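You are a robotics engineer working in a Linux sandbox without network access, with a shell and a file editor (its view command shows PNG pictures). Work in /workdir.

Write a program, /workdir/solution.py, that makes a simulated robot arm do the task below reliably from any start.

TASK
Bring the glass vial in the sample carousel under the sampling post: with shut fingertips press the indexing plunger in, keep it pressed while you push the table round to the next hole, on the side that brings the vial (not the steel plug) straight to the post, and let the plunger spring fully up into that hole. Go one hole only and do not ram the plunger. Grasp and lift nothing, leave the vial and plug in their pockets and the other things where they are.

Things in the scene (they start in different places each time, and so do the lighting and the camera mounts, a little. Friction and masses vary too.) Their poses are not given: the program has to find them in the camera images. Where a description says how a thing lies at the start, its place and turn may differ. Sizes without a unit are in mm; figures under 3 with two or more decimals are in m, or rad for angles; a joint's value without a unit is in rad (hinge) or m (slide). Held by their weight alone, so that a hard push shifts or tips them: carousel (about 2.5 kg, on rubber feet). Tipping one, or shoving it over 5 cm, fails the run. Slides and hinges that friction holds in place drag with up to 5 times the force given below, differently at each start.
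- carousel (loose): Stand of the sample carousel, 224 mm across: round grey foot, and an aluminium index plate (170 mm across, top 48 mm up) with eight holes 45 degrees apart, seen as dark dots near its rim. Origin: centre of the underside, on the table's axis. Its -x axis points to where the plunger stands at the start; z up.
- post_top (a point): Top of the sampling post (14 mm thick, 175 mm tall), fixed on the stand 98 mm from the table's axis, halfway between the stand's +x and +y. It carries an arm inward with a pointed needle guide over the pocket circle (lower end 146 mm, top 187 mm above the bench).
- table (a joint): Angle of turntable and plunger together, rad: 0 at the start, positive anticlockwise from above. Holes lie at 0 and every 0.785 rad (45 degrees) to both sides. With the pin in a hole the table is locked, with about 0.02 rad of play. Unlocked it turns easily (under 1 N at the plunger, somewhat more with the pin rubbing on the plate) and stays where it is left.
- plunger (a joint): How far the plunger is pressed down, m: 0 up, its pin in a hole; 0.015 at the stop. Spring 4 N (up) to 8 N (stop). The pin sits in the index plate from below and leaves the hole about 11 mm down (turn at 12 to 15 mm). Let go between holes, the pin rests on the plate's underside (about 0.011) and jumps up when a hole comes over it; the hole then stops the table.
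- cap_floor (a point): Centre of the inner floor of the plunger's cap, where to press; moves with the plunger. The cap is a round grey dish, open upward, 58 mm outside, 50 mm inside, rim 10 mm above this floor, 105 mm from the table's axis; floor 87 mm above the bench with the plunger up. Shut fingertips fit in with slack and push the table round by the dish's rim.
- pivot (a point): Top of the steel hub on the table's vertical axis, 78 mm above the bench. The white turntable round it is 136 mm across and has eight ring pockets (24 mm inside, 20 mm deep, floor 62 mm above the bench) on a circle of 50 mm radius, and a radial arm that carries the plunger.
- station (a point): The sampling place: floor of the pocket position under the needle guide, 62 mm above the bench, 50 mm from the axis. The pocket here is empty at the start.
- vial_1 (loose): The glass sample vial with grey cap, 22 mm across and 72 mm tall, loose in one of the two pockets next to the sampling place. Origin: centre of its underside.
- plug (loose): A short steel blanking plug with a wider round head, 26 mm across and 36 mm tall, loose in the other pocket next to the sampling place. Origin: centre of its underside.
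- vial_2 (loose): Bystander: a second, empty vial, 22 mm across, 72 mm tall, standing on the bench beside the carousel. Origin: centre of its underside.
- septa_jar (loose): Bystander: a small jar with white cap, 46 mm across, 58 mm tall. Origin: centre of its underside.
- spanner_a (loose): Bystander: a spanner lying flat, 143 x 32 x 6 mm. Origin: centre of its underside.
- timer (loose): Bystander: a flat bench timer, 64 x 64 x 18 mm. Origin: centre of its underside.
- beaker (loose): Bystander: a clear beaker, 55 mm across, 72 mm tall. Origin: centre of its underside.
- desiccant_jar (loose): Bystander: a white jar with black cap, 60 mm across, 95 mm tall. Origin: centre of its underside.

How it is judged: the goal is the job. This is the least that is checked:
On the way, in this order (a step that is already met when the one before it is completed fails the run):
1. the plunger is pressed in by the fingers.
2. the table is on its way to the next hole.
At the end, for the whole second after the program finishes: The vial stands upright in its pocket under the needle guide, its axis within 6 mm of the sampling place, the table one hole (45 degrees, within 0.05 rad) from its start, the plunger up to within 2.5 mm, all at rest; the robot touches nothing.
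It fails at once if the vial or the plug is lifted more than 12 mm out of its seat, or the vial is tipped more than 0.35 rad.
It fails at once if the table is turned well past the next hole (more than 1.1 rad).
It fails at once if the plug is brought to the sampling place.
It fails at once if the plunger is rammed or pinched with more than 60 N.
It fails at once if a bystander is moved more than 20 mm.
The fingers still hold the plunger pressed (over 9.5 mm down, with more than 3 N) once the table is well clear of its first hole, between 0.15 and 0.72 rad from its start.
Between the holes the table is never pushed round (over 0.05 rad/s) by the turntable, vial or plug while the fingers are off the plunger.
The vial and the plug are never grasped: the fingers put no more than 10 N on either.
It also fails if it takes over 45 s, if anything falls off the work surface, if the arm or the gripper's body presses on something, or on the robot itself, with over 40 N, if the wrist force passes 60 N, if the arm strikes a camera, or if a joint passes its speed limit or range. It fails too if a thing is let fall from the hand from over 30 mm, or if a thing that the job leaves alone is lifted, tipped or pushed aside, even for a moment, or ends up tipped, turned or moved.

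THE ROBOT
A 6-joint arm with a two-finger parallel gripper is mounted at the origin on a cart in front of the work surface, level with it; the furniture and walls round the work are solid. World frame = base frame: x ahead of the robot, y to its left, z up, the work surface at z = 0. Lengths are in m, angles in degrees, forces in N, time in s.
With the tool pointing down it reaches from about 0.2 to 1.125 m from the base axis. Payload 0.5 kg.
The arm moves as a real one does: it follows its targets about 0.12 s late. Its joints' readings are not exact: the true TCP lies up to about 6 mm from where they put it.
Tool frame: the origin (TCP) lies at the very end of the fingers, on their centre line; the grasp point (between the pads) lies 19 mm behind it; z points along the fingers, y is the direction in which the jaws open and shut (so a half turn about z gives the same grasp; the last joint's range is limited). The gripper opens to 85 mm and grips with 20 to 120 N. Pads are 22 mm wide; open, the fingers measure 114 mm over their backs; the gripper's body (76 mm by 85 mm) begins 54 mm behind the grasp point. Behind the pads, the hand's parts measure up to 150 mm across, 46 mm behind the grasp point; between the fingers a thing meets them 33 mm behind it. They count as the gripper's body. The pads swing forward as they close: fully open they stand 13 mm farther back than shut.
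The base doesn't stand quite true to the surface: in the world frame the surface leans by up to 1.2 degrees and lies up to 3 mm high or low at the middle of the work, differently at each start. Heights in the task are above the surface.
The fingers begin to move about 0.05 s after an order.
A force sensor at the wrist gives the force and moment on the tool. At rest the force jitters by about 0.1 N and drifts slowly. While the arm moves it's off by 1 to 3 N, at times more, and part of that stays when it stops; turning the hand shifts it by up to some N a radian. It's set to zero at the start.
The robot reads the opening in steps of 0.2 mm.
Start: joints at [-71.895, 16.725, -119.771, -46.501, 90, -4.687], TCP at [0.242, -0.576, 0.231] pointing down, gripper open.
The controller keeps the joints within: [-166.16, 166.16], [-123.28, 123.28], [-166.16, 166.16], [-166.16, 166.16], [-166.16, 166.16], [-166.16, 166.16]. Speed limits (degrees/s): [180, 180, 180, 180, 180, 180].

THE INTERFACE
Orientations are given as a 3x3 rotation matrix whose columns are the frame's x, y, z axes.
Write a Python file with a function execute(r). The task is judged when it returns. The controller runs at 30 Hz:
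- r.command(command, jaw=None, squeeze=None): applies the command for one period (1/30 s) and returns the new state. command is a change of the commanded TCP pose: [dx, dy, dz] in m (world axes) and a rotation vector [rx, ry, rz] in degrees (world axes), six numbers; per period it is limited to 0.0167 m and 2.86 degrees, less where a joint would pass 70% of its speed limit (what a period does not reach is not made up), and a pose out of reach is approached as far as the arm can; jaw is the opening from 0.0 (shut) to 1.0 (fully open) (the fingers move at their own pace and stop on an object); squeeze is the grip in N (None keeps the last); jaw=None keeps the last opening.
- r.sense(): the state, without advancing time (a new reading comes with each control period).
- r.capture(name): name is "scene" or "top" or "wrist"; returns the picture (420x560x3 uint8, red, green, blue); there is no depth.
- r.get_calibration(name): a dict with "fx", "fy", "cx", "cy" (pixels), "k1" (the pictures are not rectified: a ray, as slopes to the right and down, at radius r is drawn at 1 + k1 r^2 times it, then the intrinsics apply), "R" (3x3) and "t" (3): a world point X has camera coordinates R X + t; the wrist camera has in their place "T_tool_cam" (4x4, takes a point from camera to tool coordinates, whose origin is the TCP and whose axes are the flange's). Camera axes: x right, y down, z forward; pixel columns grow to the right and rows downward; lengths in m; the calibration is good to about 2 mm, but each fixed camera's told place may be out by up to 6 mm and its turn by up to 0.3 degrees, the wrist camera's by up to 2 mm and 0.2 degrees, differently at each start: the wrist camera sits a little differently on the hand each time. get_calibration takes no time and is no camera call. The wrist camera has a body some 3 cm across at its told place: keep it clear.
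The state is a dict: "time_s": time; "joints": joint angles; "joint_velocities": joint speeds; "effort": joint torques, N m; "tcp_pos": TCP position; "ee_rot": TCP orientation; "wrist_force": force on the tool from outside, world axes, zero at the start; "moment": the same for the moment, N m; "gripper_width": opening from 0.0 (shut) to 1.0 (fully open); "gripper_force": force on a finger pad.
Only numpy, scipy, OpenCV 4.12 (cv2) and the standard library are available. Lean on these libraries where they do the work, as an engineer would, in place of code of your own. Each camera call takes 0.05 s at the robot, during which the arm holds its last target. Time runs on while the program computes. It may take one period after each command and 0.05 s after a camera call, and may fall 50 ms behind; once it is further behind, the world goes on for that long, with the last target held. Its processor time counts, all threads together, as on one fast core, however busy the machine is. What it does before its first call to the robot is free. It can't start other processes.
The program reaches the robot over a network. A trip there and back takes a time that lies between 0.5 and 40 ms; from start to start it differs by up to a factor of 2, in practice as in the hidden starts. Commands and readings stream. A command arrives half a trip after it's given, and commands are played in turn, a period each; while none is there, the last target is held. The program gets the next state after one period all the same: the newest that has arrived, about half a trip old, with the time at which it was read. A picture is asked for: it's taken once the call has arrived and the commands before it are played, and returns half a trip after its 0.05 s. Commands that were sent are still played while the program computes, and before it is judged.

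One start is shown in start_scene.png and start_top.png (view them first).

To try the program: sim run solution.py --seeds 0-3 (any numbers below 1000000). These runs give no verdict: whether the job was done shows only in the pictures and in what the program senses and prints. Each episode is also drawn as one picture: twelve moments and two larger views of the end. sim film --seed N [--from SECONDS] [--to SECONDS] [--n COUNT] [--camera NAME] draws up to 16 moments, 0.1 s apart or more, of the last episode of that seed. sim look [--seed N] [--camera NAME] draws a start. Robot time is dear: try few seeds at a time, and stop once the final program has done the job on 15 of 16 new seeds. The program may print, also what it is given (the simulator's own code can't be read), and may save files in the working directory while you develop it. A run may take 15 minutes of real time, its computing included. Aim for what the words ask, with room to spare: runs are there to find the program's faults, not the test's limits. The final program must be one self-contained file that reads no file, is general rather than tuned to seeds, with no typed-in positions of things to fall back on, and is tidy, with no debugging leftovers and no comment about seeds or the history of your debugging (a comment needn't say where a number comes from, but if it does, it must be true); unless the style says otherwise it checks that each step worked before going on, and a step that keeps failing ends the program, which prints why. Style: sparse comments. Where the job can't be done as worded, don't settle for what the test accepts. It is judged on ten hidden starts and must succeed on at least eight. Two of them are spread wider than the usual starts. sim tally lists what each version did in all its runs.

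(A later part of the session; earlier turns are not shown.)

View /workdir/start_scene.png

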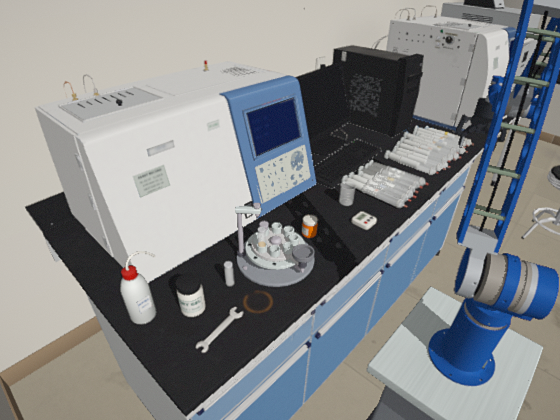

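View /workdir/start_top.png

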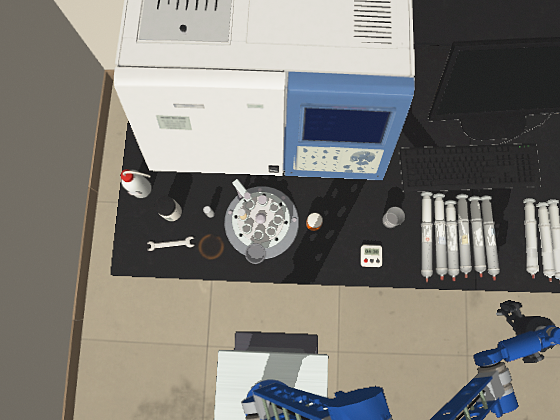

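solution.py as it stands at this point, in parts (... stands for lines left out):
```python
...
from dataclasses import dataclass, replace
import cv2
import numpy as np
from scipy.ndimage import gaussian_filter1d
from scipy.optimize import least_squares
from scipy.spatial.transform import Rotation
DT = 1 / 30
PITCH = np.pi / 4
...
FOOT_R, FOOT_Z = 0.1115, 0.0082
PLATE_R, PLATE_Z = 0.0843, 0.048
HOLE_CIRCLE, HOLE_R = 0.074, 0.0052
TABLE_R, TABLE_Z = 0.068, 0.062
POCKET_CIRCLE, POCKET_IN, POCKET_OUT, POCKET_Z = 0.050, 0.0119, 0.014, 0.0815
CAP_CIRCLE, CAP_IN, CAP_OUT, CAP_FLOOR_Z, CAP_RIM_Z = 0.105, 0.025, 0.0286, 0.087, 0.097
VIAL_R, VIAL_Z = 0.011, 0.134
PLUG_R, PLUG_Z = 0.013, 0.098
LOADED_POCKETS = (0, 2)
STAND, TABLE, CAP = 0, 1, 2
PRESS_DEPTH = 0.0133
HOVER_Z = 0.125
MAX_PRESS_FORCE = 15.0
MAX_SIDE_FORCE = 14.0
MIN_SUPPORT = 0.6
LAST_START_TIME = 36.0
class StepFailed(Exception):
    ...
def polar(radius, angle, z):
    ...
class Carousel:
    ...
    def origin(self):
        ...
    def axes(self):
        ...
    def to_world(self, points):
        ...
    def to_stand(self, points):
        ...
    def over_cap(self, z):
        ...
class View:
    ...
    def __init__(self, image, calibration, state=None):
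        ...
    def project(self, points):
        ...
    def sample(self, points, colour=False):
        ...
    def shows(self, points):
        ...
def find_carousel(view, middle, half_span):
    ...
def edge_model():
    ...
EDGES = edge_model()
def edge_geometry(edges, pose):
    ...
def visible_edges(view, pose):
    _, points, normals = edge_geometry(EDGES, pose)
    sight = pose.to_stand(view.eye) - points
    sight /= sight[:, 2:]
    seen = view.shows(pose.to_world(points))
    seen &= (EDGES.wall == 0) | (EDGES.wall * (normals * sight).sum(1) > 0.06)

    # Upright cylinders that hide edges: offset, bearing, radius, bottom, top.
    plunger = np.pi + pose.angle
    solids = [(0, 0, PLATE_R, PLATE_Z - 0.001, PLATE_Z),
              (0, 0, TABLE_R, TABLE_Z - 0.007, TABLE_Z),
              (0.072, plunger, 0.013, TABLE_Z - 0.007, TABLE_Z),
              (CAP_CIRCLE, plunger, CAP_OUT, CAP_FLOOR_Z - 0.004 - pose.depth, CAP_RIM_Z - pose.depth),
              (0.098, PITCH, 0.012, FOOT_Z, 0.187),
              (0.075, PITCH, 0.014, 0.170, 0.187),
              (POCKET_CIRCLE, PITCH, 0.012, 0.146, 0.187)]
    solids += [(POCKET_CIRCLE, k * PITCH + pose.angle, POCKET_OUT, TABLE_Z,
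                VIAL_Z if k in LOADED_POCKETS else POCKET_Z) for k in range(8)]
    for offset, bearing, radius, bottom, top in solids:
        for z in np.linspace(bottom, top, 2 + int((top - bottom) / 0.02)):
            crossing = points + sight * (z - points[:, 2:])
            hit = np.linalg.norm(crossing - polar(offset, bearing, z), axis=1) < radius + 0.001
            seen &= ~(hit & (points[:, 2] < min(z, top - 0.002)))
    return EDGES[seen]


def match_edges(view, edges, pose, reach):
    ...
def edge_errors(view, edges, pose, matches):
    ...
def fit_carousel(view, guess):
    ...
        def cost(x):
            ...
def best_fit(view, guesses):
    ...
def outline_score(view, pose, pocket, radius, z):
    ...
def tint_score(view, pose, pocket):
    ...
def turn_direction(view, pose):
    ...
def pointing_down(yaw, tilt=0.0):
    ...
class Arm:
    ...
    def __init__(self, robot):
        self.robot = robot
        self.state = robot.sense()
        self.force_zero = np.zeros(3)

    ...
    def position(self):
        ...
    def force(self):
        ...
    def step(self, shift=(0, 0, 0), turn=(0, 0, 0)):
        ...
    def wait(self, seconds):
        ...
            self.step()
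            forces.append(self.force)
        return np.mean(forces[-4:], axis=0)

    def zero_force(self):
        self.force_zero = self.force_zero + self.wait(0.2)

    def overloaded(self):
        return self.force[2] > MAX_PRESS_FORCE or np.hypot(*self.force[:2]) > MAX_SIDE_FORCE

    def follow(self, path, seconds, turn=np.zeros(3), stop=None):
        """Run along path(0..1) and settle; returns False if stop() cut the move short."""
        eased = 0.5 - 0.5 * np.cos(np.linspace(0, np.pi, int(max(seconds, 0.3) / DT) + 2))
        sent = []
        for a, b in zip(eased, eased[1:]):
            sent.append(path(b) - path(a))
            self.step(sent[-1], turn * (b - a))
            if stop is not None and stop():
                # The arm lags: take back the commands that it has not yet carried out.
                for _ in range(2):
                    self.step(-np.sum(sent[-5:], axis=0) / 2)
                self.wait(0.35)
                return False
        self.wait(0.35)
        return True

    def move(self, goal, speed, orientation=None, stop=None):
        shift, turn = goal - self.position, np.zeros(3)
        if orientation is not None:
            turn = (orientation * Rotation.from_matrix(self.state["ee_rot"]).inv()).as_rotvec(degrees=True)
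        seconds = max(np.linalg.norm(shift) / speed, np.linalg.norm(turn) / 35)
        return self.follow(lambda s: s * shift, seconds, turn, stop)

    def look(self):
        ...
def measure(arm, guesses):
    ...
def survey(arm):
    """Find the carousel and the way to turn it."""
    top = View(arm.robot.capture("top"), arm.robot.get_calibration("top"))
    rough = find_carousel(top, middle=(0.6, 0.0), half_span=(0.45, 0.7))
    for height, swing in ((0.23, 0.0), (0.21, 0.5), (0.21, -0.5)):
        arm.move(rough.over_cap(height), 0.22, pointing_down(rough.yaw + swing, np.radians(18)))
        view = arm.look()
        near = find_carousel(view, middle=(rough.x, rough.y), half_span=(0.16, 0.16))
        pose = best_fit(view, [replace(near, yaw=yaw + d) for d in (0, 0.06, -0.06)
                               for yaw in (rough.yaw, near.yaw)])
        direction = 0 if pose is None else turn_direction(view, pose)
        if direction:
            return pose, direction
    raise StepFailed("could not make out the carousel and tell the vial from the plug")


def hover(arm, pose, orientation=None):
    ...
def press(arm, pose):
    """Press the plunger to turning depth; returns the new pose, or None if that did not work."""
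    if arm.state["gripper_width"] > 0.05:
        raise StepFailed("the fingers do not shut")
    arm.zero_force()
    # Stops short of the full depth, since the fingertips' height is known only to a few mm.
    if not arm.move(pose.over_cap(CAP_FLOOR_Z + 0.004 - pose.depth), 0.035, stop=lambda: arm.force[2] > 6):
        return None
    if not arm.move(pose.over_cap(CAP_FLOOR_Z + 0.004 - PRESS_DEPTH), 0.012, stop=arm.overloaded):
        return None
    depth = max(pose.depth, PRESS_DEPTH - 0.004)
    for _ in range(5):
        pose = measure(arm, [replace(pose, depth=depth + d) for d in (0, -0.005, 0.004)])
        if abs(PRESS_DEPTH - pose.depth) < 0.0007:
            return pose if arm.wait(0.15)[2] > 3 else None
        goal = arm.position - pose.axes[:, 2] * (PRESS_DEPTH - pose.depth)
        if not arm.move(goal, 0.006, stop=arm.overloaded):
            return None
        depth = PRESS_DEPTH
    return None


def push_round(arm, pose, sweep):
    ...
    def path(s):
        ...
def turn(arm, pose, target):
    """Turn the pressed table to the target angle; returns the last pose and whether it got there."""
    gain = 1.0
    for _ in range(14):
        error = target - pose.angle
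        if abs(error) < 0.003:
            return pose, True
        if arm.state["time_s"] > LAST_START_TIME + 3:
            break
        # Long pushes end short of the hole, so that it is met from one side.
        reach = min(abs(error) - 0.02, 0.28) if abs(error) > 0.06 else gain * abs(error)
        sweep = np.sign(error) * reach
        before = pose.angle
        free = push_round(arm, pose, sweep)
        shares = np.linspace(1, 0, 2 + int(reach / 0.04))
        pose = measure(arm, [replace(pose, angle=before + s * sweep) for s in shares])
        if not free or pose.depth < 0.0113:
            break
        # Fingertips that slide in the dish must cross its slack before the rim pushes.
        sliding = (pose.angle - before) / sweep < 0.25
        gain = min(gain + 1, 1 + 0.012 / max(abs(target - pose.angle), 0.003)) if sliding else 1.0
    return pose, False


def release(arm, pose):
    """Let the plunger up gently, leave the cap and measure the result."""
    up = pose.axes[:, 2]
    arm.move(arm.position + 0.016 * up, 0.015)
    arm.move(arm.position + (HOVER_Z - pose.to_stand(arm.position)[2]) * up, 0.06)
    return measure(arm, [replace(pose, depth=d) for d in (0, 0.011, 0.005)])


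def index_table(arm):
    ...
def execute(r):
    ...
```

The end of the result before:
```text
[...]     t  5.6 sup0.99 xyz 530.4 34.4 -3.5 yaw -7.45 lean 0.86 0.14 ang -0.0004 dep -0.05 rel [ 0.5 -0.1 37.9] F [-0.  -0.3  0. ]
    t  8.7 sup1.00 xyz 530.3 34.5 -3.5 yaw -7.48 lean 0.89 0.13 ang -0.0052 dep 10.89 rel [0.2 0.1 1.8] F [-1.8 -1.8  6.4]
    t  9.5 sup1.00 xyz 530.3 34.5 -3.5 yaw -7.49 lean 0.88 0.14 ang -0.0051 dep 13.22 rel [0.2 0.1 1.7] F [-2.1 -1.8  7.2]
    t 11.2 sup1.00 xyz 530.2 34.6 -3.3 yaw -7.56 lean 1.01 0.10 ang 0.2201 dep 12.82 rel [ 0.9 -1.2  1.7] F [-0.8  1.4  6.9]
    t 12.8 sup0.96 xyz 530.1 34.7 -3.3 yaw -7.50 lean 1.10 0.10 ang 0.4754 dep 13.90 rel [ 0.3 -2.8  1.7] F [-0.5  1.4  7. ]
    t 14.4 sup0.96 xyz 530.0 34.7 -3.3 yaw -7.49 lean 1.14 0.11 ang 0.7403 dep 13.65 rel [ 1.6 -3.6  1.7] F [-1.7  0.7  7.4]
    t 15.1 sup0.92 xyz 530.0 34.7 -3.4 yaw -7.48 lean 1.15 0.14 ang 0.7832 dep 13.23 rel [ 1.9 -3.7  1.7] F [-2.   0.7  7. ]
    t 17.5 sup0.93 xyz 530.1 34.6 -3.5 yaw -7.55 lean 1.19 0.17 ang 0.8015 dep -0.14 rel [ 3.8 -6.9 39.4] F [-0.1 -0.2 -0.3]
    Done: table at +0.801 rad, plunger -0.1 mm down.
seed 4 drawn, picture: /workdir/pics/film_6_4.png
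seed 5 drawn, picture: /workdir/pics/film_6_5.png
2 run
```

```bash
cd /workdir; cat > t6.py <<'E'
from solution import *
import pickle,glob
np.set_printoptions(precision=2,suppress=True,linewidth=150)
fs=sorted(glob.glob('d/r_*')); ims=[]
def draw(v,p):
    ex=visible_edges(v,p); m,f=match_edges(v,ex,p,.001); e=edge_errors(v,ex,p,m)
    im=cv2.resize(v.image.astype('u1')[...,::-1],None,fx=1.6,fy=1.6,interpolation=cv2.INTER_CUBIC)
    for u,ee,ff in zip(v.project(p.to_world(edge_geometry(ex,p)[1])),e,f): cv2.circle(im,tuple(np.round(u*1.6+.3).astype(int)),1,(0,200,0) if abs(ee)<.0007 and ff else (0,0,255),-1)
    return im
for f in fs:
    d=pickle.load(open(f,'rb')); V=[View(*w[1:]) for w in d['views'][1:]]
    if len(V)==3:
        p=Carousel(.531,.083,0,-.022)
        for v in V[:2]: ims.append(draw(v,fit_carousel(v,p)[0]))
    else:
        ims.append(draw(V[-2],fit_carousel(V[-2],Carousel(.530,.0347,-.003,-.13,.02,0,.783,.013))[0]))
        ims.append(draw(V[0],fit_carousel(V[0],Carousel(.530,.0347,-.003,-.13,.02,0))[0]))
        cp=d['log'][0][1]['tcp_pos'].copy()
        for c,s in d['log']:
            cp=cp+c[:3]
            if 6.5<s['time_s']<11.2 or 14.4<s['time_s']<17: print(round(s['time_s'],2),cp*1e3,s['tcp_pos']*1e3,s['wrist_force'],round(s['gripper_width'],3))
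cv2.imwrite('m.png',np.vstack([np.hstack(ims[:2]),np.hstack(ims[2:])]))
E
python3 t6.py | awk 'NR%2'
```

View /workdir/m.png

View /workdir/pics/film_6_5.png

```text
6.52 [426.37  47.51  92.37] [427.54  46.04  99.04] [ 0.28 -0.56 -0.5 ] 0.0
6.58 [426.32  47.55  89.99] [427.16  46.04  95.77] [ 0.03 -0.4  -0.15] 0.0
6.65 [426.29  47.59  88.22] [426.9   46.04  92.95] [ 0.55 -0.03  0.28] 0.0
6.72 [426.27  47.61  87.12] [426.73  46.04  90.68] [-0.38 -0.54  0.57] 0.0
6.78 [426.27  47.62  86.75] [426.6   46.05  89.06] [-0.45 -0.52 -0.12] 0.0
6.85 [426.27  47.62  86.75] [426.54  46.05  88.14] [ 0.18 -0.17 -0.43] 0.0
6.92 [426.27  47.62  86.75] [426.55  46.05  87.86] [-0.18 -0.35 -0.2 ] 0.0
6.98 [426.27  47.62  86.75] [426.63  46.05  87.89] [-0.16 -0.4  -0.1 ] 0.0
7.05 [426.27  47.62  86.75] [426.66  46.05  87.92] [-0.21 -0.44 -0.06] 0.0
7.12 [426.27  47.62  86.75] [426.65  46.05  87.92] [-0.23 -0.38 -0.05] 0.0
7.18 [426.27  47.63  86.64] [426.64  46.05  87.92] [-0.29 -0.27 -0.05] 0.0
7.25 [426.26  47.65  86.3 ] [426.66  46.05  87.94] [-0.17 -0.49  0.19] 0.0
7.32 [426.25  47.68  85.76] [426.76  46.05  88.03] [-0.29 -0.3   0.32] 0.0
7.38 [426.24  47.73  85.02] [426.78  46.25  87.68] [-0.   -0.59  0.01] 0.0
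7.45 [426.23  47.79  84.11] [426.7   46.5   87.02] [-0.23 -0.65  0.03] 0.0
7.52 [426.22  47.86  83.06] [426.64  46.7   86.17] [-0.18 -0.16  0.11] 0.0
7.58 [426.2   47.94  81.92] [426.64  46.83  85.33] [-1.58 -1.57  3.55] -0.0
7.65 [426.19  48.02  80.71] [426.63  46.89  84.33] [-1.48 -1.82  3.8 ] -0.0
7.72 [426.17  48.1   79.48] [426.63  46.96  83.17] [-1.53 -1.84  4.08] -0.0
7.78 [426.16  48.18  78.28] [426.63  47.06  81.94] [-1.51 -1.93  4.66] -0.0
7.85 [426.14  48.25  77.13] [426.64  47.15  80.69] [-1.63 -2.16  4.52] -0.0
7.92 [426.13  48.32  76.09] [426.63  47.25  79.47] [-1.16 -1.92  4.95] -0.0
7.98 [426.11  48.38  75.18] [426.64  47.34  78.33] [-1.67 -1.73  5.28] -0.0
8.05 [426.1   48.43  74.44] [426.64  47.41  77.32] [-1.24 -1.64  5.57] -0.0
8.12 [426.1   48.47  73.89] [426.64  47.47  76.46] [-1.58 -2.14  5.79] -0.0
8.18 [426.09  48.49  73.56] [426.64  47.52  75.77] [-1.74 -1.9   6.07] -0.0
8.25 [426.09  48.5   73.44] [426.64  47.55  75.27] [-1.8  -1.54  6.26] -0.0
8.32 [426.09  48.5   73.44] [426.64  47.57  74.98] [-1.74 -1.81  6.27] -0.0
8.38 [426.09  48.5   73.44] [426.64  47.58  74.86] [-1.85 -1.72  6.23] -0.0
8.45 [426.09  48.5   73.44] [426.64  47.59  74.84] [-1.84 -1.83  6.43] -0.0
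8.52 [426.09  48.5   73.44] [426.64  47.59  74.85] [-1.92 -1.76  6.35] -0.0
8.58 [426.09  48.5   73.44] [426.64  47.59  74.85] [-1.8  -1.81  6.41] -0.0
8.71 [426.09  48.5   73.41] [426.64  47.59  74.85] [-1.86 -1.78  6.41] -0.0
8.78 [426.09  48.5   73.14] [426.64  47.59  74.86] [-1.81 -1.78  6.38] -0.0
8.84 [426.09  48.51  72.67] [426.65  47.6   74.89] [-2.2  -1.77  6.6 ] -0.0
8.91 [426.09  48.52  72.1 ] [426.65  47.61  74.56] [-2.03 -1.8   6.46] -0.0
8.97 [426.09  48.52  71.56] [426.64  47.62  74.06] [-2.11 -1.92  6.61] -0.0
9.04 [426.09  48.53  71.18] [426.64  47.63  73.51] [-2.2  -1.66  6.72] -0.0
9.11 [426.09  48.53  71.04] [426.63  47.63  73.02] [-2.19 -1.46  7.01] -0.0
9.18 [426.09  48.53  71.04] [426.63  47.64  72.69] [-2.02 -1.57  7.08] -0.0
9.24 [426.09  48.53  71.04] [426.63  47.64  72.54] [-2.07 -1.69  7.21] -0.0
9.31 [426.09  48.53  71.04] [426.63  47.64  72.51] [-2.15 -1.65  7.18] -0.0
9.38 [426.09  48.53  71.04] [426.63  47.64  72.51] [-1.93 -1.65  7.1 ] -0.0
9.44 [426.09  48.53  71.04] [426.63  47.64  72.51] [-2.09 -1.7   7.18] -0.0
9.57 [426.09  48.53  71.04] [426.63  47.64  72.51] [-2.03 -1.64  7.15] -0.0
9.64 [426.09  48.53  71.04] [426.63  47.64  72.51] [-2.06 -1.75  7.17] -0.0
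9.71 [426.08  48.47  71.04] [426.63  47.64  72.51] [-2.06 -1.64  7.1 ] -0.0
9.78 [426.01  47.98  71.03] [426.63  47.64  72.51] [-2.11 -1.72  7.11] -0.0
9.84 [425.89  47.01  71.01] [426.62  47.65  72.51] [-1.83 -1.69  7.1 ] -0.0
9.91 [425.72  45.59  70.99] [426.62  47.65  72.57] [-1.65 -1.6   7.1 ] -0.0
9.97 [425.54  43.78  70.95] [426.61  47.62  72.64] [-1.23 -1.08  7.12] -0.0
10.04 [425.37  41.62  70.91] [426.59  47.41  72.7 ] [-1.14  1.6   7.4 ] -0.0
10.11 [425.23  39.21  70.87] [426.42  46.21  72.68] [-0.85  1.68  7.16] 0.0
10.18 [425.14  36.6   70.82] [426.18  44.4   72.64] [-1.46  1.88  7.39] 0.0
10.24 [425.11  33.91  70.78] [426.01  42.14  72.6 ] [-1.55  1.28  6.59] 0.0
10.31 [425.15  31.21  70.73] [425.88  39.63  72.56] [-1.68  2.06  6.87] 0.0
10.38 [425.26  28.61  70.68] [425.81  37.    72.53] [-2.03  1.49  6.9 ] 0.0
10.44 [425.42  26.2   70.64] [425.82  34.36  72.5 ] [-2.32  2.2   7.07] 0.0
10.51 [425.61  24.04  70.6 ] [425.88  31.82  72.49] [-2.26  1.65  6.91] 0.0
10.57 [425.8   22.23  70.56] [426.01  29.46  72.48] [-2.15  1.42  6.72] 0.0
10.64 [425.98  20.82  70.54] [426.16  27.37  72.48] [-1.75  1.87  6.61] 0.0
10.71 [426.11  19.85  70.52] [426.29  25.63  72.5 ] [-1.71  1.54  6.91] 0.0
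10.78 [426.17  19.35  70.51] [426.4   24.29  72.51] [-0.93  1.28  6.71] 0.0
10.84 [426.18  19.29  70.51] [426.48  23.39  72.52] [-0.93  1.43  6.81] 0.0
10.91 [426.18  19.29  70.51] [426.51  22.94  72.52] [-1.09  1.34  6.91] 0.0
10.97 [426.18  19.29  70.51] [426.52  22.78  72.52] [-0.73  1.5   6.96] 0.0
11.04 [426.18  19.29  70.51] [426.52  22.75  72.52] [-0.78  1.49  7.09] 0.0
11.11 [426.18  19.29  70.51] [426.53  22.74  72.53] [-0.82  1.43  6.94] 0.0
14.43 [447.85 -35.2   69.63] [445.14 -30.64  70.6 ] [-1.64  0.81  7.25] 0.0
14.49 [448.58 -36.15  69.69] [445.17 -30.68  70.57] [-1.88  1.    7.18] 0.0
14.56 [449.5  -37.32  69.78] [445.57 -31.22  70.61] [-1.67  0.72  7.45] 0.0
14.62 [450.25 -38.25  69.84] [446.26 -32.12  70.68] [-1.56  0.93  7.23] 0.0
14.69 [450.54 -38.6   69.87] [447.06 -33.12  70.78] [-1.79  0.56  7.2 ] 0.0
14.76 [450.54 -38.6   69.87] [447.67 -33.89  70.87] [-1.86  0.48  7.15] 0.0
14.82 [450.54 -38.6   69.87] [447.96 -34.24  70.91] [-2.04  0.43  7.1 ] 0.0
14.89 [450.54 -38.6   69.87] [448.05 -34.36  70.93] [-1.95  0.39  7.16] 0.0
14.96 [450.54 -38.6   69.87] [448.07 -34.39  70.93] [-1.9   0.73  7.23] 0.0
15.03 [450.54 -38.6   69.87] [448.08 -34.39  70.93] [-1.94  0.64  7.2 ] 0.0
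15.15 [450.54 -38.61  69.91] [448.07 -34.38  70.92] [-1.92  0.61  7.09] 0.0
15.22 [450.54 -38.61  70.21] [448.07 -34.39  70.92] [-1.97  0.55  7.16] 0.0
15.28 [450.54 -38.62  70.81] [448.06 -34.38  70.88] [-1.79  0.61  7.17] 0.0
15.35 [450.54 -38.64  71.68] [448.05 -34.37  70.77] [-1.25  0.61  6.96] 0.0
15.42 [450.55 -38.66  72.79] [448.03 -34.37  70.6 ] [-0.6   0.59  6.98] 0.0
15.48 [450.55 -38.69  74.1 ] [448.01 -34.36  70.35] [-0.16  0.82  7.07] 0.0
15.55 [450.55 -38.72  75.55] [447.99 -34.36  70.34] [0.34 0.71 6.83] 0.0
15.62 [450.56 -38.75  77.08] [448.   -34.36  71.11] [0.58 0.78 6.32] 0.0
15.68 [450.56 -38.78  78.65] [448.   -34.37  72.31] [ 0.83 -0.07  6.14] 0.0
15.75 [450.56 -38.81  80.19] [448.   -34.38  73.71] [0.69 0.25 5.74] 0.0
15.82 [450.57 -38.84  81.64] [448.01 -34.39  75.17] [ 1.15 -0.41  5.54] 0.0
15.88 [450.57 -38.87  82.94] [448.01 -34.4   76.61] [ 0.93 -0.35  5.25] 0.0
15.95 [450.57 -38.89  84.05] [448.01 -34.41  77.98] [ 0.69 -0.45  4.75] -0.0
16.02 [450.58 -38.91  84.92] [448.01 -34.46  79.19] [ 1.32 -0.15  4.67] 0.0
16.08 [450.58 -38.92  85.52] [448.03 -34.68  80.44] [1.59 2.82 4.53] 0.0
16.15 [450.58 -38.92  85.83] [448.32 -35.23  81.97] [1.36 2.81 4.32] 0.0
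16.22 [450.58 -38.93  85.87] [448.8  -36.04  83.46] [1.07 2.6  3.49] 0.0
16.28 [450.58 -38.93  85.87] [448.94 -37.33  84.47] [ 0.39 -0.85 -0.02] 0.0
16.35 [450.58 -38.93  85.87] [448.62 -38.46  84.81] [-0.16 -0.43  0.32] 0.0
16.42 [450.58 -38.93  85.87] [448.72 -39.1   85.27] [-0.05 -0.7   0.08] 0.0
16.48 [450.58 -38.93  85.87] [449.02 -39.54  85.71] [ 0.23 -0.36  0.03] 0.0
16.55 [450.58 -38.93  86.13] [449.7  -39.88  86.21] [-0.09 -0.55 -0.39] 0.0
16.62 [450.58 -38.97  88.17] [450.17 -40.09  86.68] [ 0.02 -0.27 -0.23] 0.0
16.68 [450.59 -39.05  92.  ] [450.18 -40.14  87.63] [-0.02 -0.38 -0.13] 0.0
16.75 [450.61 -39.15  97.17] [450.14 -40.15  90.01] [-0.44 -0.35 -0.09] 0.0
16.82 [450.62 -39.27 103.04] [450.22 -40.17  94.05] [-0.77 -0.41  0.16] 0.0
16.88 [450.63 -39.39 108.91] [450.43 -40.23  99.41] [ 0.18 -0.31 -0.64] 0.0
16.95 [450.65 -39.49 114.08] [450.71 -40.32 105.44] [-0.21 -0.61  0.28] 0.0
```

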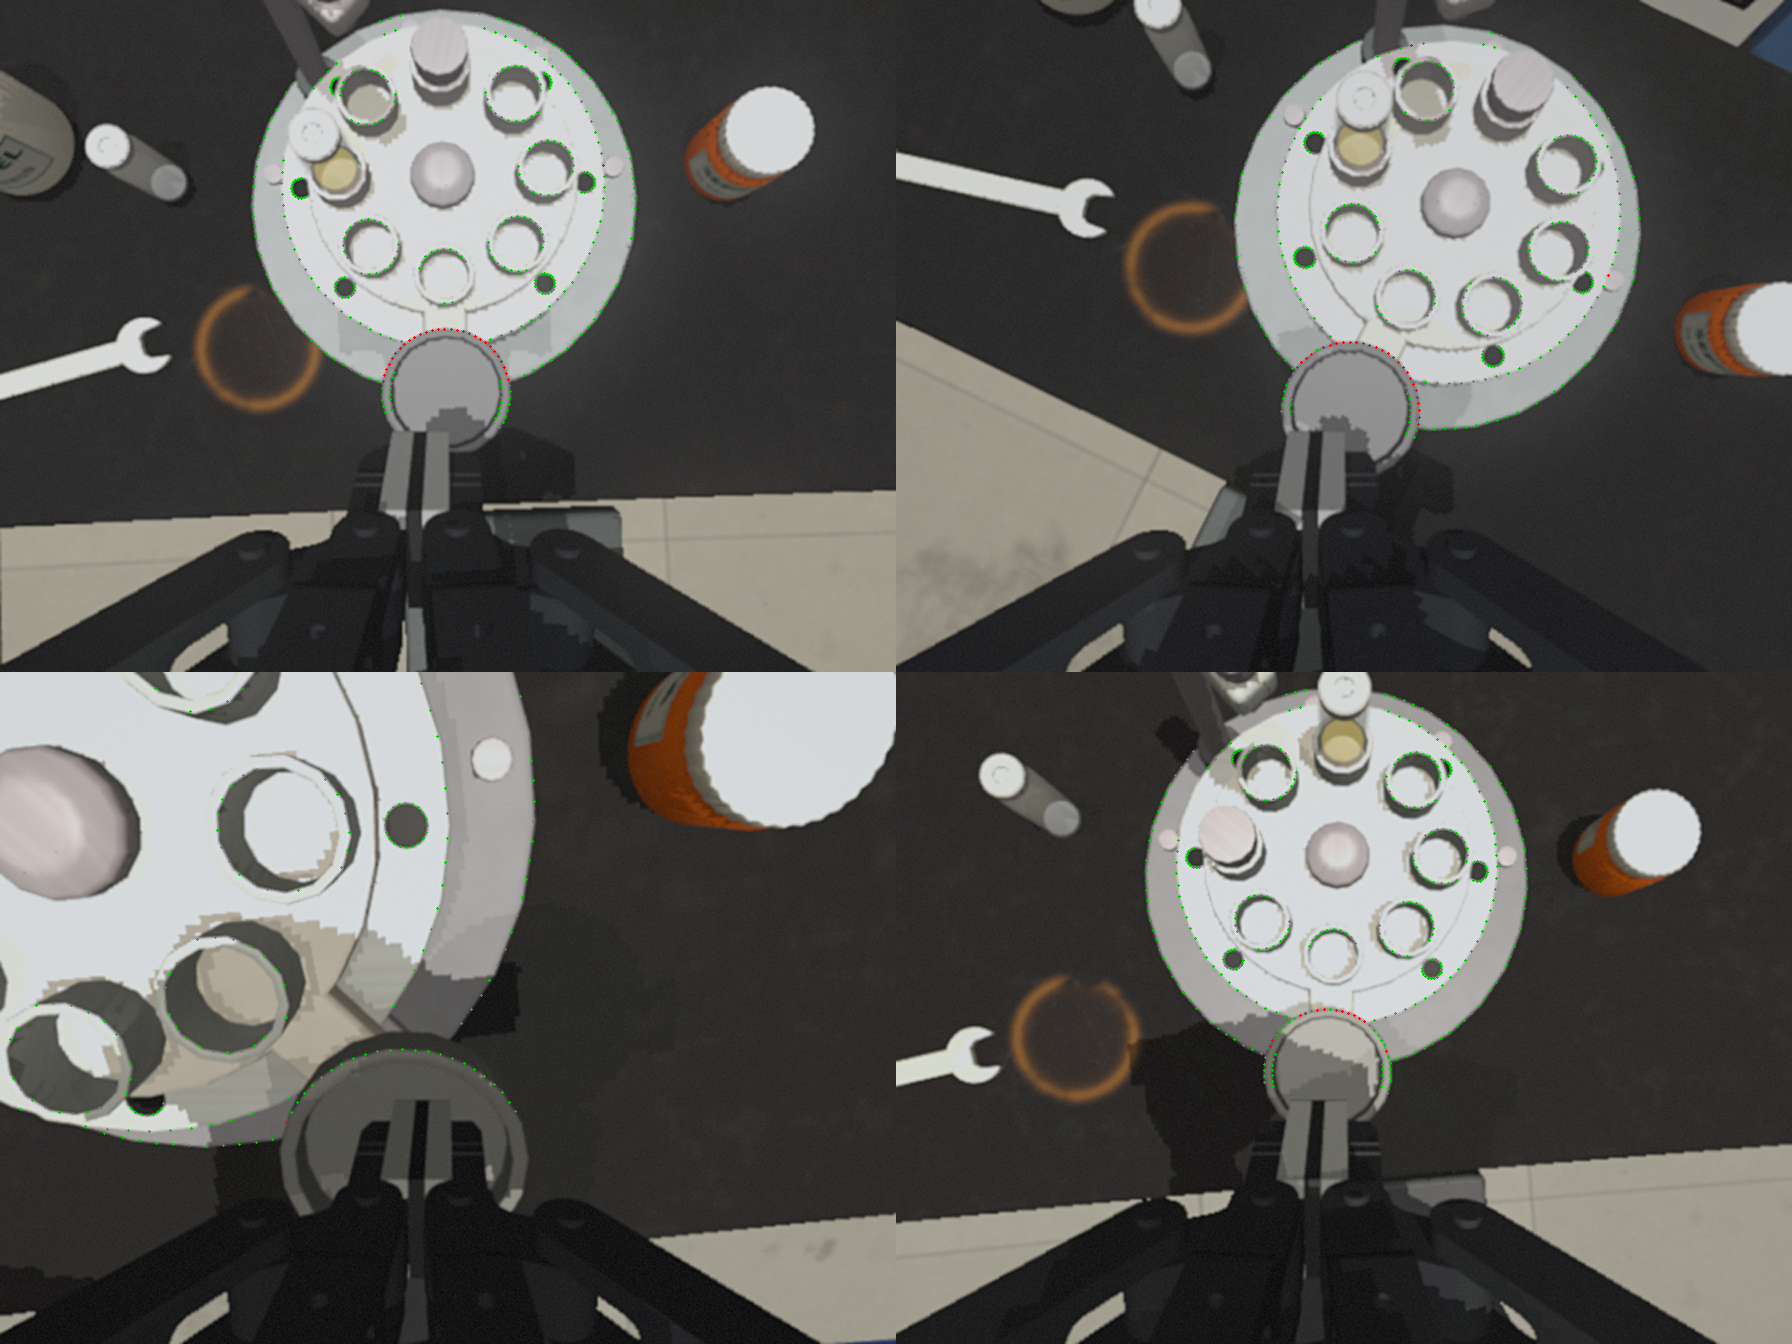

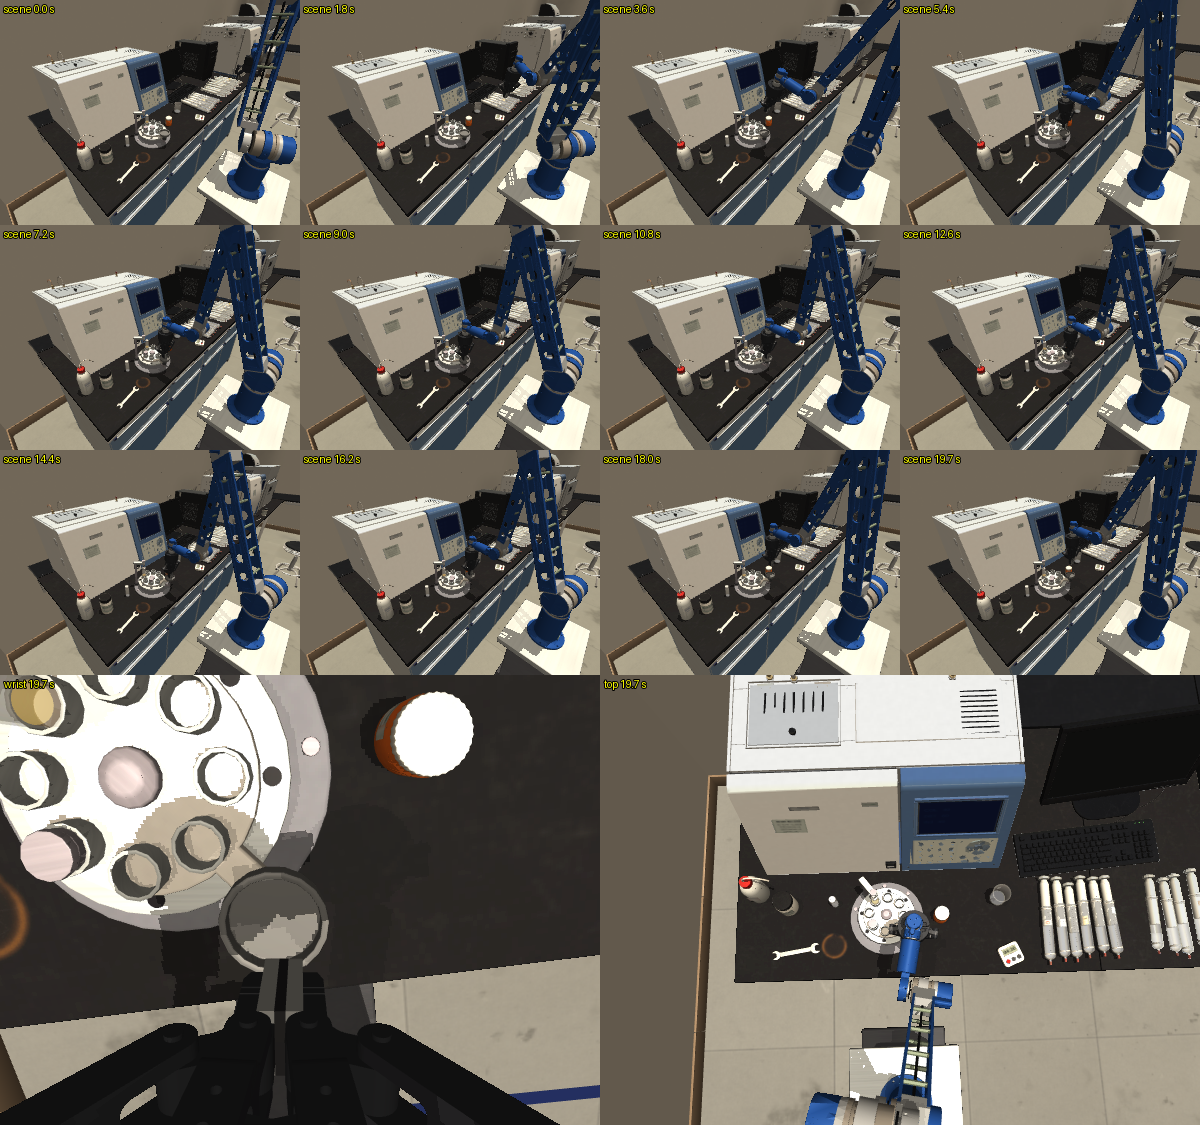

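```bash
cd /workdir; python3 - <<'E'
s=open('solution.py').read()
def rep(a,b):
    global s
    assert s.count(a)==1,a
    s=s.replace(a,b)
rep('''    seen &= (EDGES.wall == 0) | (EDGES.wall * (normals * sight).sum(1) > 0.06)
''','''    facing = (normals * sight).sum(1)
    seen &= (EDGES.wall == 0) | (EDGES.wall * facing > 0.06)
    # Against the foot, the cap's outline may be either brighter or darker.
    on_foot = np.linalg.norm((points + sight * (FOOT_Z - points[:, 2:]))[:, :2], axis=1) < FOOT_R + 0.002
    seen &= ~((EDGES.part == CAP) & (EDGES.wall == 0) & on_foot & (facing < 0.15))
''')
rep('''        self.force_zero = np.zeros(3)
''','''        self.target = self.position
        self.force_zero = np.zeros(3)
''')
rep('''jaw=0.0)
''','''jaw=0.0)
        self.target = self.target + shift
''')
rep('''    def overloaded(self):''','''    def relax(self, axes=(1, 1, 1)):
        """Take back the part of the commands that the arm has not carried out."""
        lag = (self.target - self.position) * axes
        for _ in range(3):
            self.step(-lag / 3)
        self.wait(0.3)

    def overloaded(self):''')
rep('''        sent = []
        for a, b in zip(eased, eased[1:]):
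            sent.append(path(b) - path(a))
            self.step(sent[-1], turn * (b - a))
            if stop is not None and stop():
                # The arm lags: take back the commands that it has not yet carried out.
                for _ in range(2):
                    self.step(-np.sum(sent[-5:], axis=0) / 2)
                self.wait(0.35)
                return False
''','''        for a, b in zip(eased, eased[1:]):
            self.step(path(b) - path(a), turn * (b - a))
            if guarded and self.overloaded():
                self.relax()
                return False
''')
rep('turn=np.zeros(3), stop=None):\n        """Run along path(0..1) and settle; returns False if stop() cut the move short."""',
    'turn=np.zeros(3), guarded=False):\n        """Run along path(0..1) and settle; a guarded move gives up, returning False, on overload."""')
rep('orientation=None, stop=None):','orientation=None, guarded=False):')
rep('seconds, turn, stop)','seconds, turn, guarded)')
rep('stop=lambda: arm.force[2] > 6','guarded=True')
s=s.replace('stop=arm.overloaded','guarded=True')
rep('((0.23, 0.0), (0.21, 0.5), (0.21, -0.5))','((0.26, 0.0), (0.25, 0.5), (0.25, -0.5))')
rep('np.radians(18)','np.radians(21)')
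rep('''        if abs(error) < 0.003:
''','''        if abs(error) < 0.005:
''')
rep('''    gain = 1.0
    for _ in range(14):''','''    extra, sweep = 0.0, 0.0
    for _ in range(14):''')
rep('''        # Long pushes end short of the hole, so that it is met from one side.
        reach = min(abs(error) - 0.02, 0.28) if abs(error) > 0.06 else gain * abs(error)
''','''        if error * sweep < 0:
            arm.relax(axes=(1, 1, 0))
            extra = 0.0
        # Long pushes end short of the hole, so that it is met from one side.
        reach = min(abs(error) - 0.02, 0.28) if abs(error) > 0.06 else abs(error) + extra
''')
rep('''        # Fingertips that slide in the dish must cross its slack before the rim pushes.
        sliding = (pose.angle - before) / sweep < 0.25
        gain = min(gain + 1, 1 + 0.012 / max(abs(target - pose.angle), 0.003)) if sliding else 1.0
''','''        # Joint friction and the slack in the dish can swallow a short push.
        extra = 0.01 if (pose.angle - before) / sweep < 0.25 else 0.0
''')
rep('''    up = pose.axes[:, 2]
''','''    up = pose.axes[:, 2]
    arm.relax(axes=(1, 1, 0))
''')
rep('''    # Stops short of the full depth, since the fingertips' height is known only to a few mm.
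    if not arm.move(pose.over_cap(CAP_FLOOR_Z + 0.004 - pose.depth), 0.035, guarded=True):
        return None
    if not arm.move(pose.over_cap(CAP_FLOOR_Z + 0.004 - PRESS_DEPTH), 0.012, guarded=True):
        return None
    depth = max(pose.depth, PRESS_DEPTH - 0.004)
''','''    # The first stroke ends short, since the fingertips' height is known only to a few mm.
    margin = 0.004
    for depth, speed in ((pose.depth, 0.035), (PRESS_DEPTH, 0.012)):
        if not arm.move(pose.over_cap(CAP_FLOOR_Z + margin - depth), speed, guarded=True):
            return None
    depth = max(pose.depth, PRESS_DEPTH - margin)
''')
open('solution.py','w').write(s)
E
cat solution.py wrap.py > dev.py; sim run dev.py --seeds 4,6,7,11
```

```text
seed 4: ran (20.25 s, 0.07 s of it while the program computed)
  peaks (forces smoothed over 0.04 s; joint_speed as a share of its limit): {'wrist_N': 8.01, 'joint_speed': 0.28}
  printed:
    t  3.7 sup0.99 xyz 531.3 83.0 -1.1 yaw -1.31 lean -0.42 0.57 ang -0.0003 dep -2.67 rel [ -8.9   5.  171.3] F [ 0.6 -0.  -0. ]
    id [[0.11, 0.86, 0.04], [0.75, 0.32, 0.26]]
    t  5.9 sup0.99 xyz 530.1 83.8 -1.1 yaw -1.30 lean -0.23 0.80 ang 0.0002 dep 0.03 rel [ 0.9 -0.2 37.8] F [ 0.5 -0.   0. ]
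    t  8.9 sup0.98 xyz 530.0 83.8 -1.0 yaw -1.36 lean -0.23 0.80 ang 0.0013 dep 11.69 rel [ 0.2 -0.2  2.5] F [-1.6 -0.5  6.4]
    t  9.7 sup0.98 xyz 530.0 83.8 -1.0 yaw -1.35 lean -0.22 0.79 ang 0.0010 dep 13.12 rel [ 0.2 -0.2  2.4] F [-1.8 -0.6  7.2]
    t 11.4 sup0.98 xyz 530.3 83.7 -0.9 yaw -1.17 lean -0.31 0.76 ang -0.2379 dep 13.48 rel [-0.3  1.6  2.6] F [ 0.7 -2.1  7. ]
    t 13.0 sup0.98 xyz 530.4 83.6 -0.9 yaw -1.26 lean -0.42 0.81 ang -0.4950 dep 13.59 rel [0.5 3.5 2.5] F [-0.4 -1.7  7.2]
    t 14.5 sup0.96 xyz 530.5 83.4 -1.1 yaw -1.27 lean -0.40 0.88 ang -0.7476 dep 13.32 rel [2.1 4.7 2.2] F [-1.5 -0.9  7. ]
    t 15.2 sup0.94 xyz 530.5 83.4 -1.2 yaw -1.29 lean -0.38 0.90 ang -0.7828 dep 13.29 rel [2.4 4.8 2.2] F [-1.5 -0.9  7. ]
    t 18.1 sup0.98 xyz 530.6 83.2 -1.1 yaw -1.23 lean -0.47 0.91 ang -0.7722 dep -0.01 rel [ 3.4  4.8 39.9] F [ 0.5 -0.1 -0.1]
    Done: table at -0.772 rad, plunger -0.0 mm down.
seed 6: ran (8.64 s, 0.05 s of it while the program computed)
  peaks (forces smoothed over 0.04 s; joint_speed as a share of its limit): {'wrist_N': 0.79, 'joint_speed': 0.31}
  printed:
    t  3.1 sup0.00 xyz 551.0 -56.0 0.0 yaw -1.35 lean 0.00 0.00 ang 0.0000 dep 0.00 rel [  3.8   3.4 173.8] F [-0.4  0.  -0.1]
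    t  3.1 sup0.00 xyz 551.0 -56.0 0.0 yaw -6.80 lean 0.00 0.00 ang 0.0000 dep 0.00 rel [  3.9  -6.3 173.8] F [-0.4  0.  -0.1]
    t  3.1 sup0.00 xyz 551.0 -56.0 0.0 yaw 2.09 lean 0.00 0.00 ang 0.0000 dep 0.00 rel [  4.2   9.4 173.8] F [-0.4  0.  -0.1]
    t  3.1 sup0.00 xyz 551.0 -56.0 0.0 yaw -3.37 lean 0.00 0.00 ang 0.0000 dep 0.00 rel [  3.7  -0.2 173.8] F [-0.4  0.  -0.1]
    t  3.1 sup0.00 xyz 551.0 -56.0 0.0 yaw -4.79 lean 0.00 0.00 ang 0.0000 dep 0.00 rel [  3.8  -2.7 173.8] F [-0.4  0.  -0.1]
    t  3.1 sup0.00 xyz 551.0 -56.0 0.0 yaw -10.24 lean 0.00 0.00 ang 0.0000 dep 0.00 rel [  4.5 -12.3 173.8] F [-0.4  0.  -0.1]
    t  4.4 sup0.00 xyz 551.0 -56.0 0.0 yaw -1.35 lean 0.00 0.00 ang 0.0000 dep 0.00 rel [  4.5   4.5 163.4] F [-0.6  0.1  0.1]
    t  4.4 sup0.00 xyz 551.0 -56.0 0.0 yaw -6.80 lean 0.00 0.00 ang 0.0000 dep 0.00 rel [  4.5  -5.1 163.4] F [-0.6  0.1  0.1]
    t  4.4 sup0.00 xyz 551.0 -56.0 0.0 yaw 2.09 lean 0.00 0.00 ang 0.0000 dep 0.00 rel [  4.9  10.5 163.4] F [-0.6  0.1  0.1]
    t  4.4 sup0.00 xyz 551.0 -56.0 0.0 yaw -3.37 lean 0.00 0.00 ang 0.0000 dep 0.00 rel [  4.4   1.  163.4] F [-0.6  0.1  0.1]
    t  4.4 sup0.00 xyz 551.0 -56.0 0.0 yaw -4.79 lean 0.00 0.00 ang 0.0000 dep 0.00 rel [  4.4  -1.5 163.4] F [-0.6  0.1  0.1]
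    t  4.4 sup0.00 xyz 551.0 -56.0 0.0 yaw -10.24 lean 0.00 0.00 ang 0.0000 dep 0.00 rel [  5.  -11.1 163.4] F [-0.6  0.1  0.1]
    t  6.5 sup0.00 xyz 551.0 -53.0 0.0 yaw -1.35 lean 0.00 0.00 ang 0.0000 dep 0.00 rel [  3.8   0.3 162.7] F [-0.5 -0.1 -0.1]
    t  6.5 sup0.00 xyz 551.0 -53.0 0.0 yaw -1.49 lean 0.00 0.00 ang 0.0000 dep 0.00 rel [  3.8   0.  162.7] F [-0.5 -0.1 -0.1]
    t  6.5 sup0.00 xyz 551.0 -53.0 0.0 yaw 2.09 lean 0.00 0.00 ang 0.0000 dep 0.00 rel [  4.    6.3 162.7] F [-0.5 -0.1 -0.1]
    t  6.5 sup0.00 xyz 551.0 -53.0 0.0 yaw 1.94 lean 0.00 0.00 ang 0.0000 dep 0.00 rel [  4.    6.1 162.7] F [-0.5 -0.1 -0.1]
    t  6.5 sup0.00 xyz 551.0 -53.0 0.0 yaw -4.79 lean 0.00 0.00 ang 0.0000 dep 0.00 rel [  4.   -5.8 162.7] F [-0.5 -0.1 -0.1]
    t  6.5 sup0.00 xyz 551.0 -53.0 0.0 yaw -4.93 lean 0.00 0.00 ang 0.0000 dep 0.00 rel [  4.   -6.  162.7] F [-0.5 -0.1 -0.1]
    Stopped: could not make out the carousel and tell the vial from the plug.
seed 7: ran (9.88 s, 0.16 s of it while the program computed)
  peaks (forces smoothed over 0.04 s; joint_speed as a share of its limit): {'wrist_N': 0.54, 'joint_speed': 0.32}
  printed:
    t  4.2 sup0.00 xyz 539.0 193.0 0.0 yaw -8.96 lean 0.00 0.00 ang 0.0000 dep 0.00 rel [  0.7   3.2 174.1] F [-0.5  0.1 -0. ]
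    t  4.2 sup0.00 xyz 539.0 193.0 0.0 yaw -9.30 lean 0.00 0.00 ang 0.0000 dep 0.00 rel [  0.6   2.6 174.1] F [-0.5  0.1 -0. ]
    t  4.2 sup0.00 xyz 539.0 193.0 0.0 yaw -5.52 lean 0.00 0.00 ang 0.0000 dep 0.00 rel [  1.    9.5 174.1] F [-0.5  0.1 -0. ]
    t  4.2 sup0.00 xyz 539.0 193.0 0.0 yaw -5.86 lean 0.00 0.00 ang 0.0000 dep 0.00 rel [  1.    8.8 174.1] F [-0.5  0.1 -0. ]
    t  4.2 sup0.00 xyz 539.0 193.0 0.0 yaw -12.40 lean 0.00 0.00 ang 0.0000 dep 0.00 rel [  0.7  -3.1 174.1] F [-0.5  0.1 -0. ]
    t  4.2 sup0.00 xyz 539.0 193.0 0.0 yaw -12.74 lean 0.00 0.00 ang 0.0000 dep 0.00 rel [  0.7  -3.7 174.1] F [-0.5  0.1 -0. ]
    t  5.5 sup0.00 xyz 539.0 190.0 0.0 yaw -8.96 lean 0.00 0.00 ang 0.0000 dep 0.00 rel [  0.2   8.  163.7] F [-0.3  0.3  0. ]
    t  5.5 sup0.00 xyz 539.0 190.0 0.0 yaw -7.58 lean 0.00 0.00 ang 0.0000 dep 0.00 rel [  0.5  10.6 163.7] F [-0.3  0.3  0. ]
    t  5.5 sup0.00 xyz 539.0 190.0 0.0 yaw -5.52 lean 0.00 0.00 ang 0.0000 dep 0.00 rel [  0.9  14.3 163.7] F [-0.3  0.3  0. ]
    t  5.5 sup0.00 xyz 539.0 190.0 0.0 yaw -4.14 lean 0.00 0.00 ang 0.0000 dep 0.00 rel [  1.3  16.8 163.7] F [-0.3  0.3  0. ]
    t  5.5 sup0.00 xyz 539.0 190.0 0.0 yaw -12.40 lean 0.00 0.00 ang 0.0000 dep 0.00 rel [-1.000e-01  1.800e+00  1.637e+02] F [-0.3  0.3  0. ]
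    t  5.5 sup0.00 xyz 539.0 190.0 0.0 yaw -11.02 lean 0.00 0.00 ang 0.0000 dep 0.00 rel [  0.    4.3 163.7] F [-0.3  0.3  0. ]
    t  7.5 sup0.00 xyz 539.0 193.0 0.0 yaw -8.96 lean 0.00 0.00 ang 0.0000 dep 0.00 rel [ -0.    2.8 161.7] F [-0.4 -0.1 -0. ]
    t  7.5 sup0.00 xyz 539.0 193.0 0.0 yaw -6.30 lean 0.00 0.00 ang 0.0000 dep 0.00 rel [  0.2   7.6 161.7] F [-0.4 -0.1 -0. ]
    t  7.5 sup0.00 xyz 539.0 193.0 0.0 yaw -5.52 lean 0.00 0.00 ang 0.0000 dep 0.00 rel [  0.3   9.1 161.7] F [-0.4 -0.1 -0. ]
    t  7.5 sup0.00 xyz 539.0 193.0 0.0 yaw -2.86 lean 0.00 0.00 ang 0.0000 dep 0.00 rel [  0.9  13.9 161.7] F [-0.4 -0.1 -0. ]
    t  7.5 sup0.00 xyz 539.0 193.0 0.0 yaw -12.40 lean 0.00 0.00 ang 0.0000 dep 0.00 rel [  0.   -3.5 161.7] F [-0.4 -0.1 -0. ]
    t  7.5 sup0.00 xyz 539.0 193.0 0.0 yaw -9.74 lean 0.00 0.00 ang 0.0000 dep 0.00 rel [ -0.    1.3 161.7] F [-0.4 -0.1 -0. ]
    Stopped: could not make out the carousel and tell the vial from the plug.
seed 11: ran (19.88 s, 0.07 s of it while the program computed)
  peaks (forces smoothed over 0.04 s; joint_speed as a share of its limit): {'wrist_N': 8.26, 'joint_speed': 0.26}
  printed:
    t  3.2 sup0.98 xyz 532.2 -49.1 -6.2 yaw -16.28 lean -0.72 -0.34 ang -0.0012 dep -2.17 rel [ -5.    2.3 179.1] F [-0.2 -0.   0. ]
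    id [[0.79, 0.4, 0.32], [0.37, 0.79, 0.06]]
    t  5.5 sup0.98 xyz 531.7 -47.9 -5.6 yaw -16.24 lean -0.55 -0.24 ang -0.0006 dep 0.02 rel [ 0.8 -0.5 37.4] F [0.1 0.  0.1]
    t  8.5 sup0.96 xyz 531.6 -47.6 -5.7 yaw -16.23 lean -0.56 -0.24 ang -0.0010 dep 10.61 rel [ 0.3 -0.4  1.5] F [-2.  -0.1  6.3]
    t  9.4 sup0.96 xyz 531.6 -47.6 -5.6 yaw -16.21 lean -0.56 -0.25 ang -0.0017 dep 13.25 rel [ 0.3 -0.4  1.5] F [-2.3 -0.1  7.1]
    t 11.1 sup1.00 xyz 531.6 -47.6 -5.6 yaw -16.34 lean -0.45 -0.28 ang 0.2459 dep 13.33 rel [ 1.1 -0.8  1.4] F [1.5 1.  7. ]
    t 12.7 sup1.00 xyz 531.4 -47.5 -5.7 yaw -16.23 lean -0.40 -0.24 ang 0.5087 dep 12.91 rel [ 0.9 -1.5  1.4] F [1.6 1.6 6.8]
    t 14.1 sup0.98 xyz 531.2 -47.5 -5.7 yaw -16.26 lean -0.41 -0.25 ang 0.7540 dep 13.30 rel [ 1.6 -2.   1.4] F [0.2 1.4 6.9]
    t 14.9 sup0.99 xyz 531.3 -47.5 -5.7 yaw -16.26 lean -0.40 -0.28 ang 0.7843 dep 12.99 rel [ 1.7 -2.   1.4] F [0.1 1.2 7. ]
    t 17.7 sup0.99 xyz 531.2 -47.7 -5.9 yaw -16.27 lean -0.40 -0.16 ang 0.7737 dep -0.07 rel [ 2.7 -3.4 39.9] F [ 0.3 -0.  -0.2]
    Done: table at +0.774 rad, plunger -0.1 mm down.
seed 4 drawn, picture: /workdir/pics/film_10_4.png
seed 6 drawn, picture: /workdir/pics/film_10_6.png
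seed 7 drawn, picture: /workdir/pics/film_10_7.png
seed 11 drawn, picture: /workdir/pics/film_10_11.png
4 run
```

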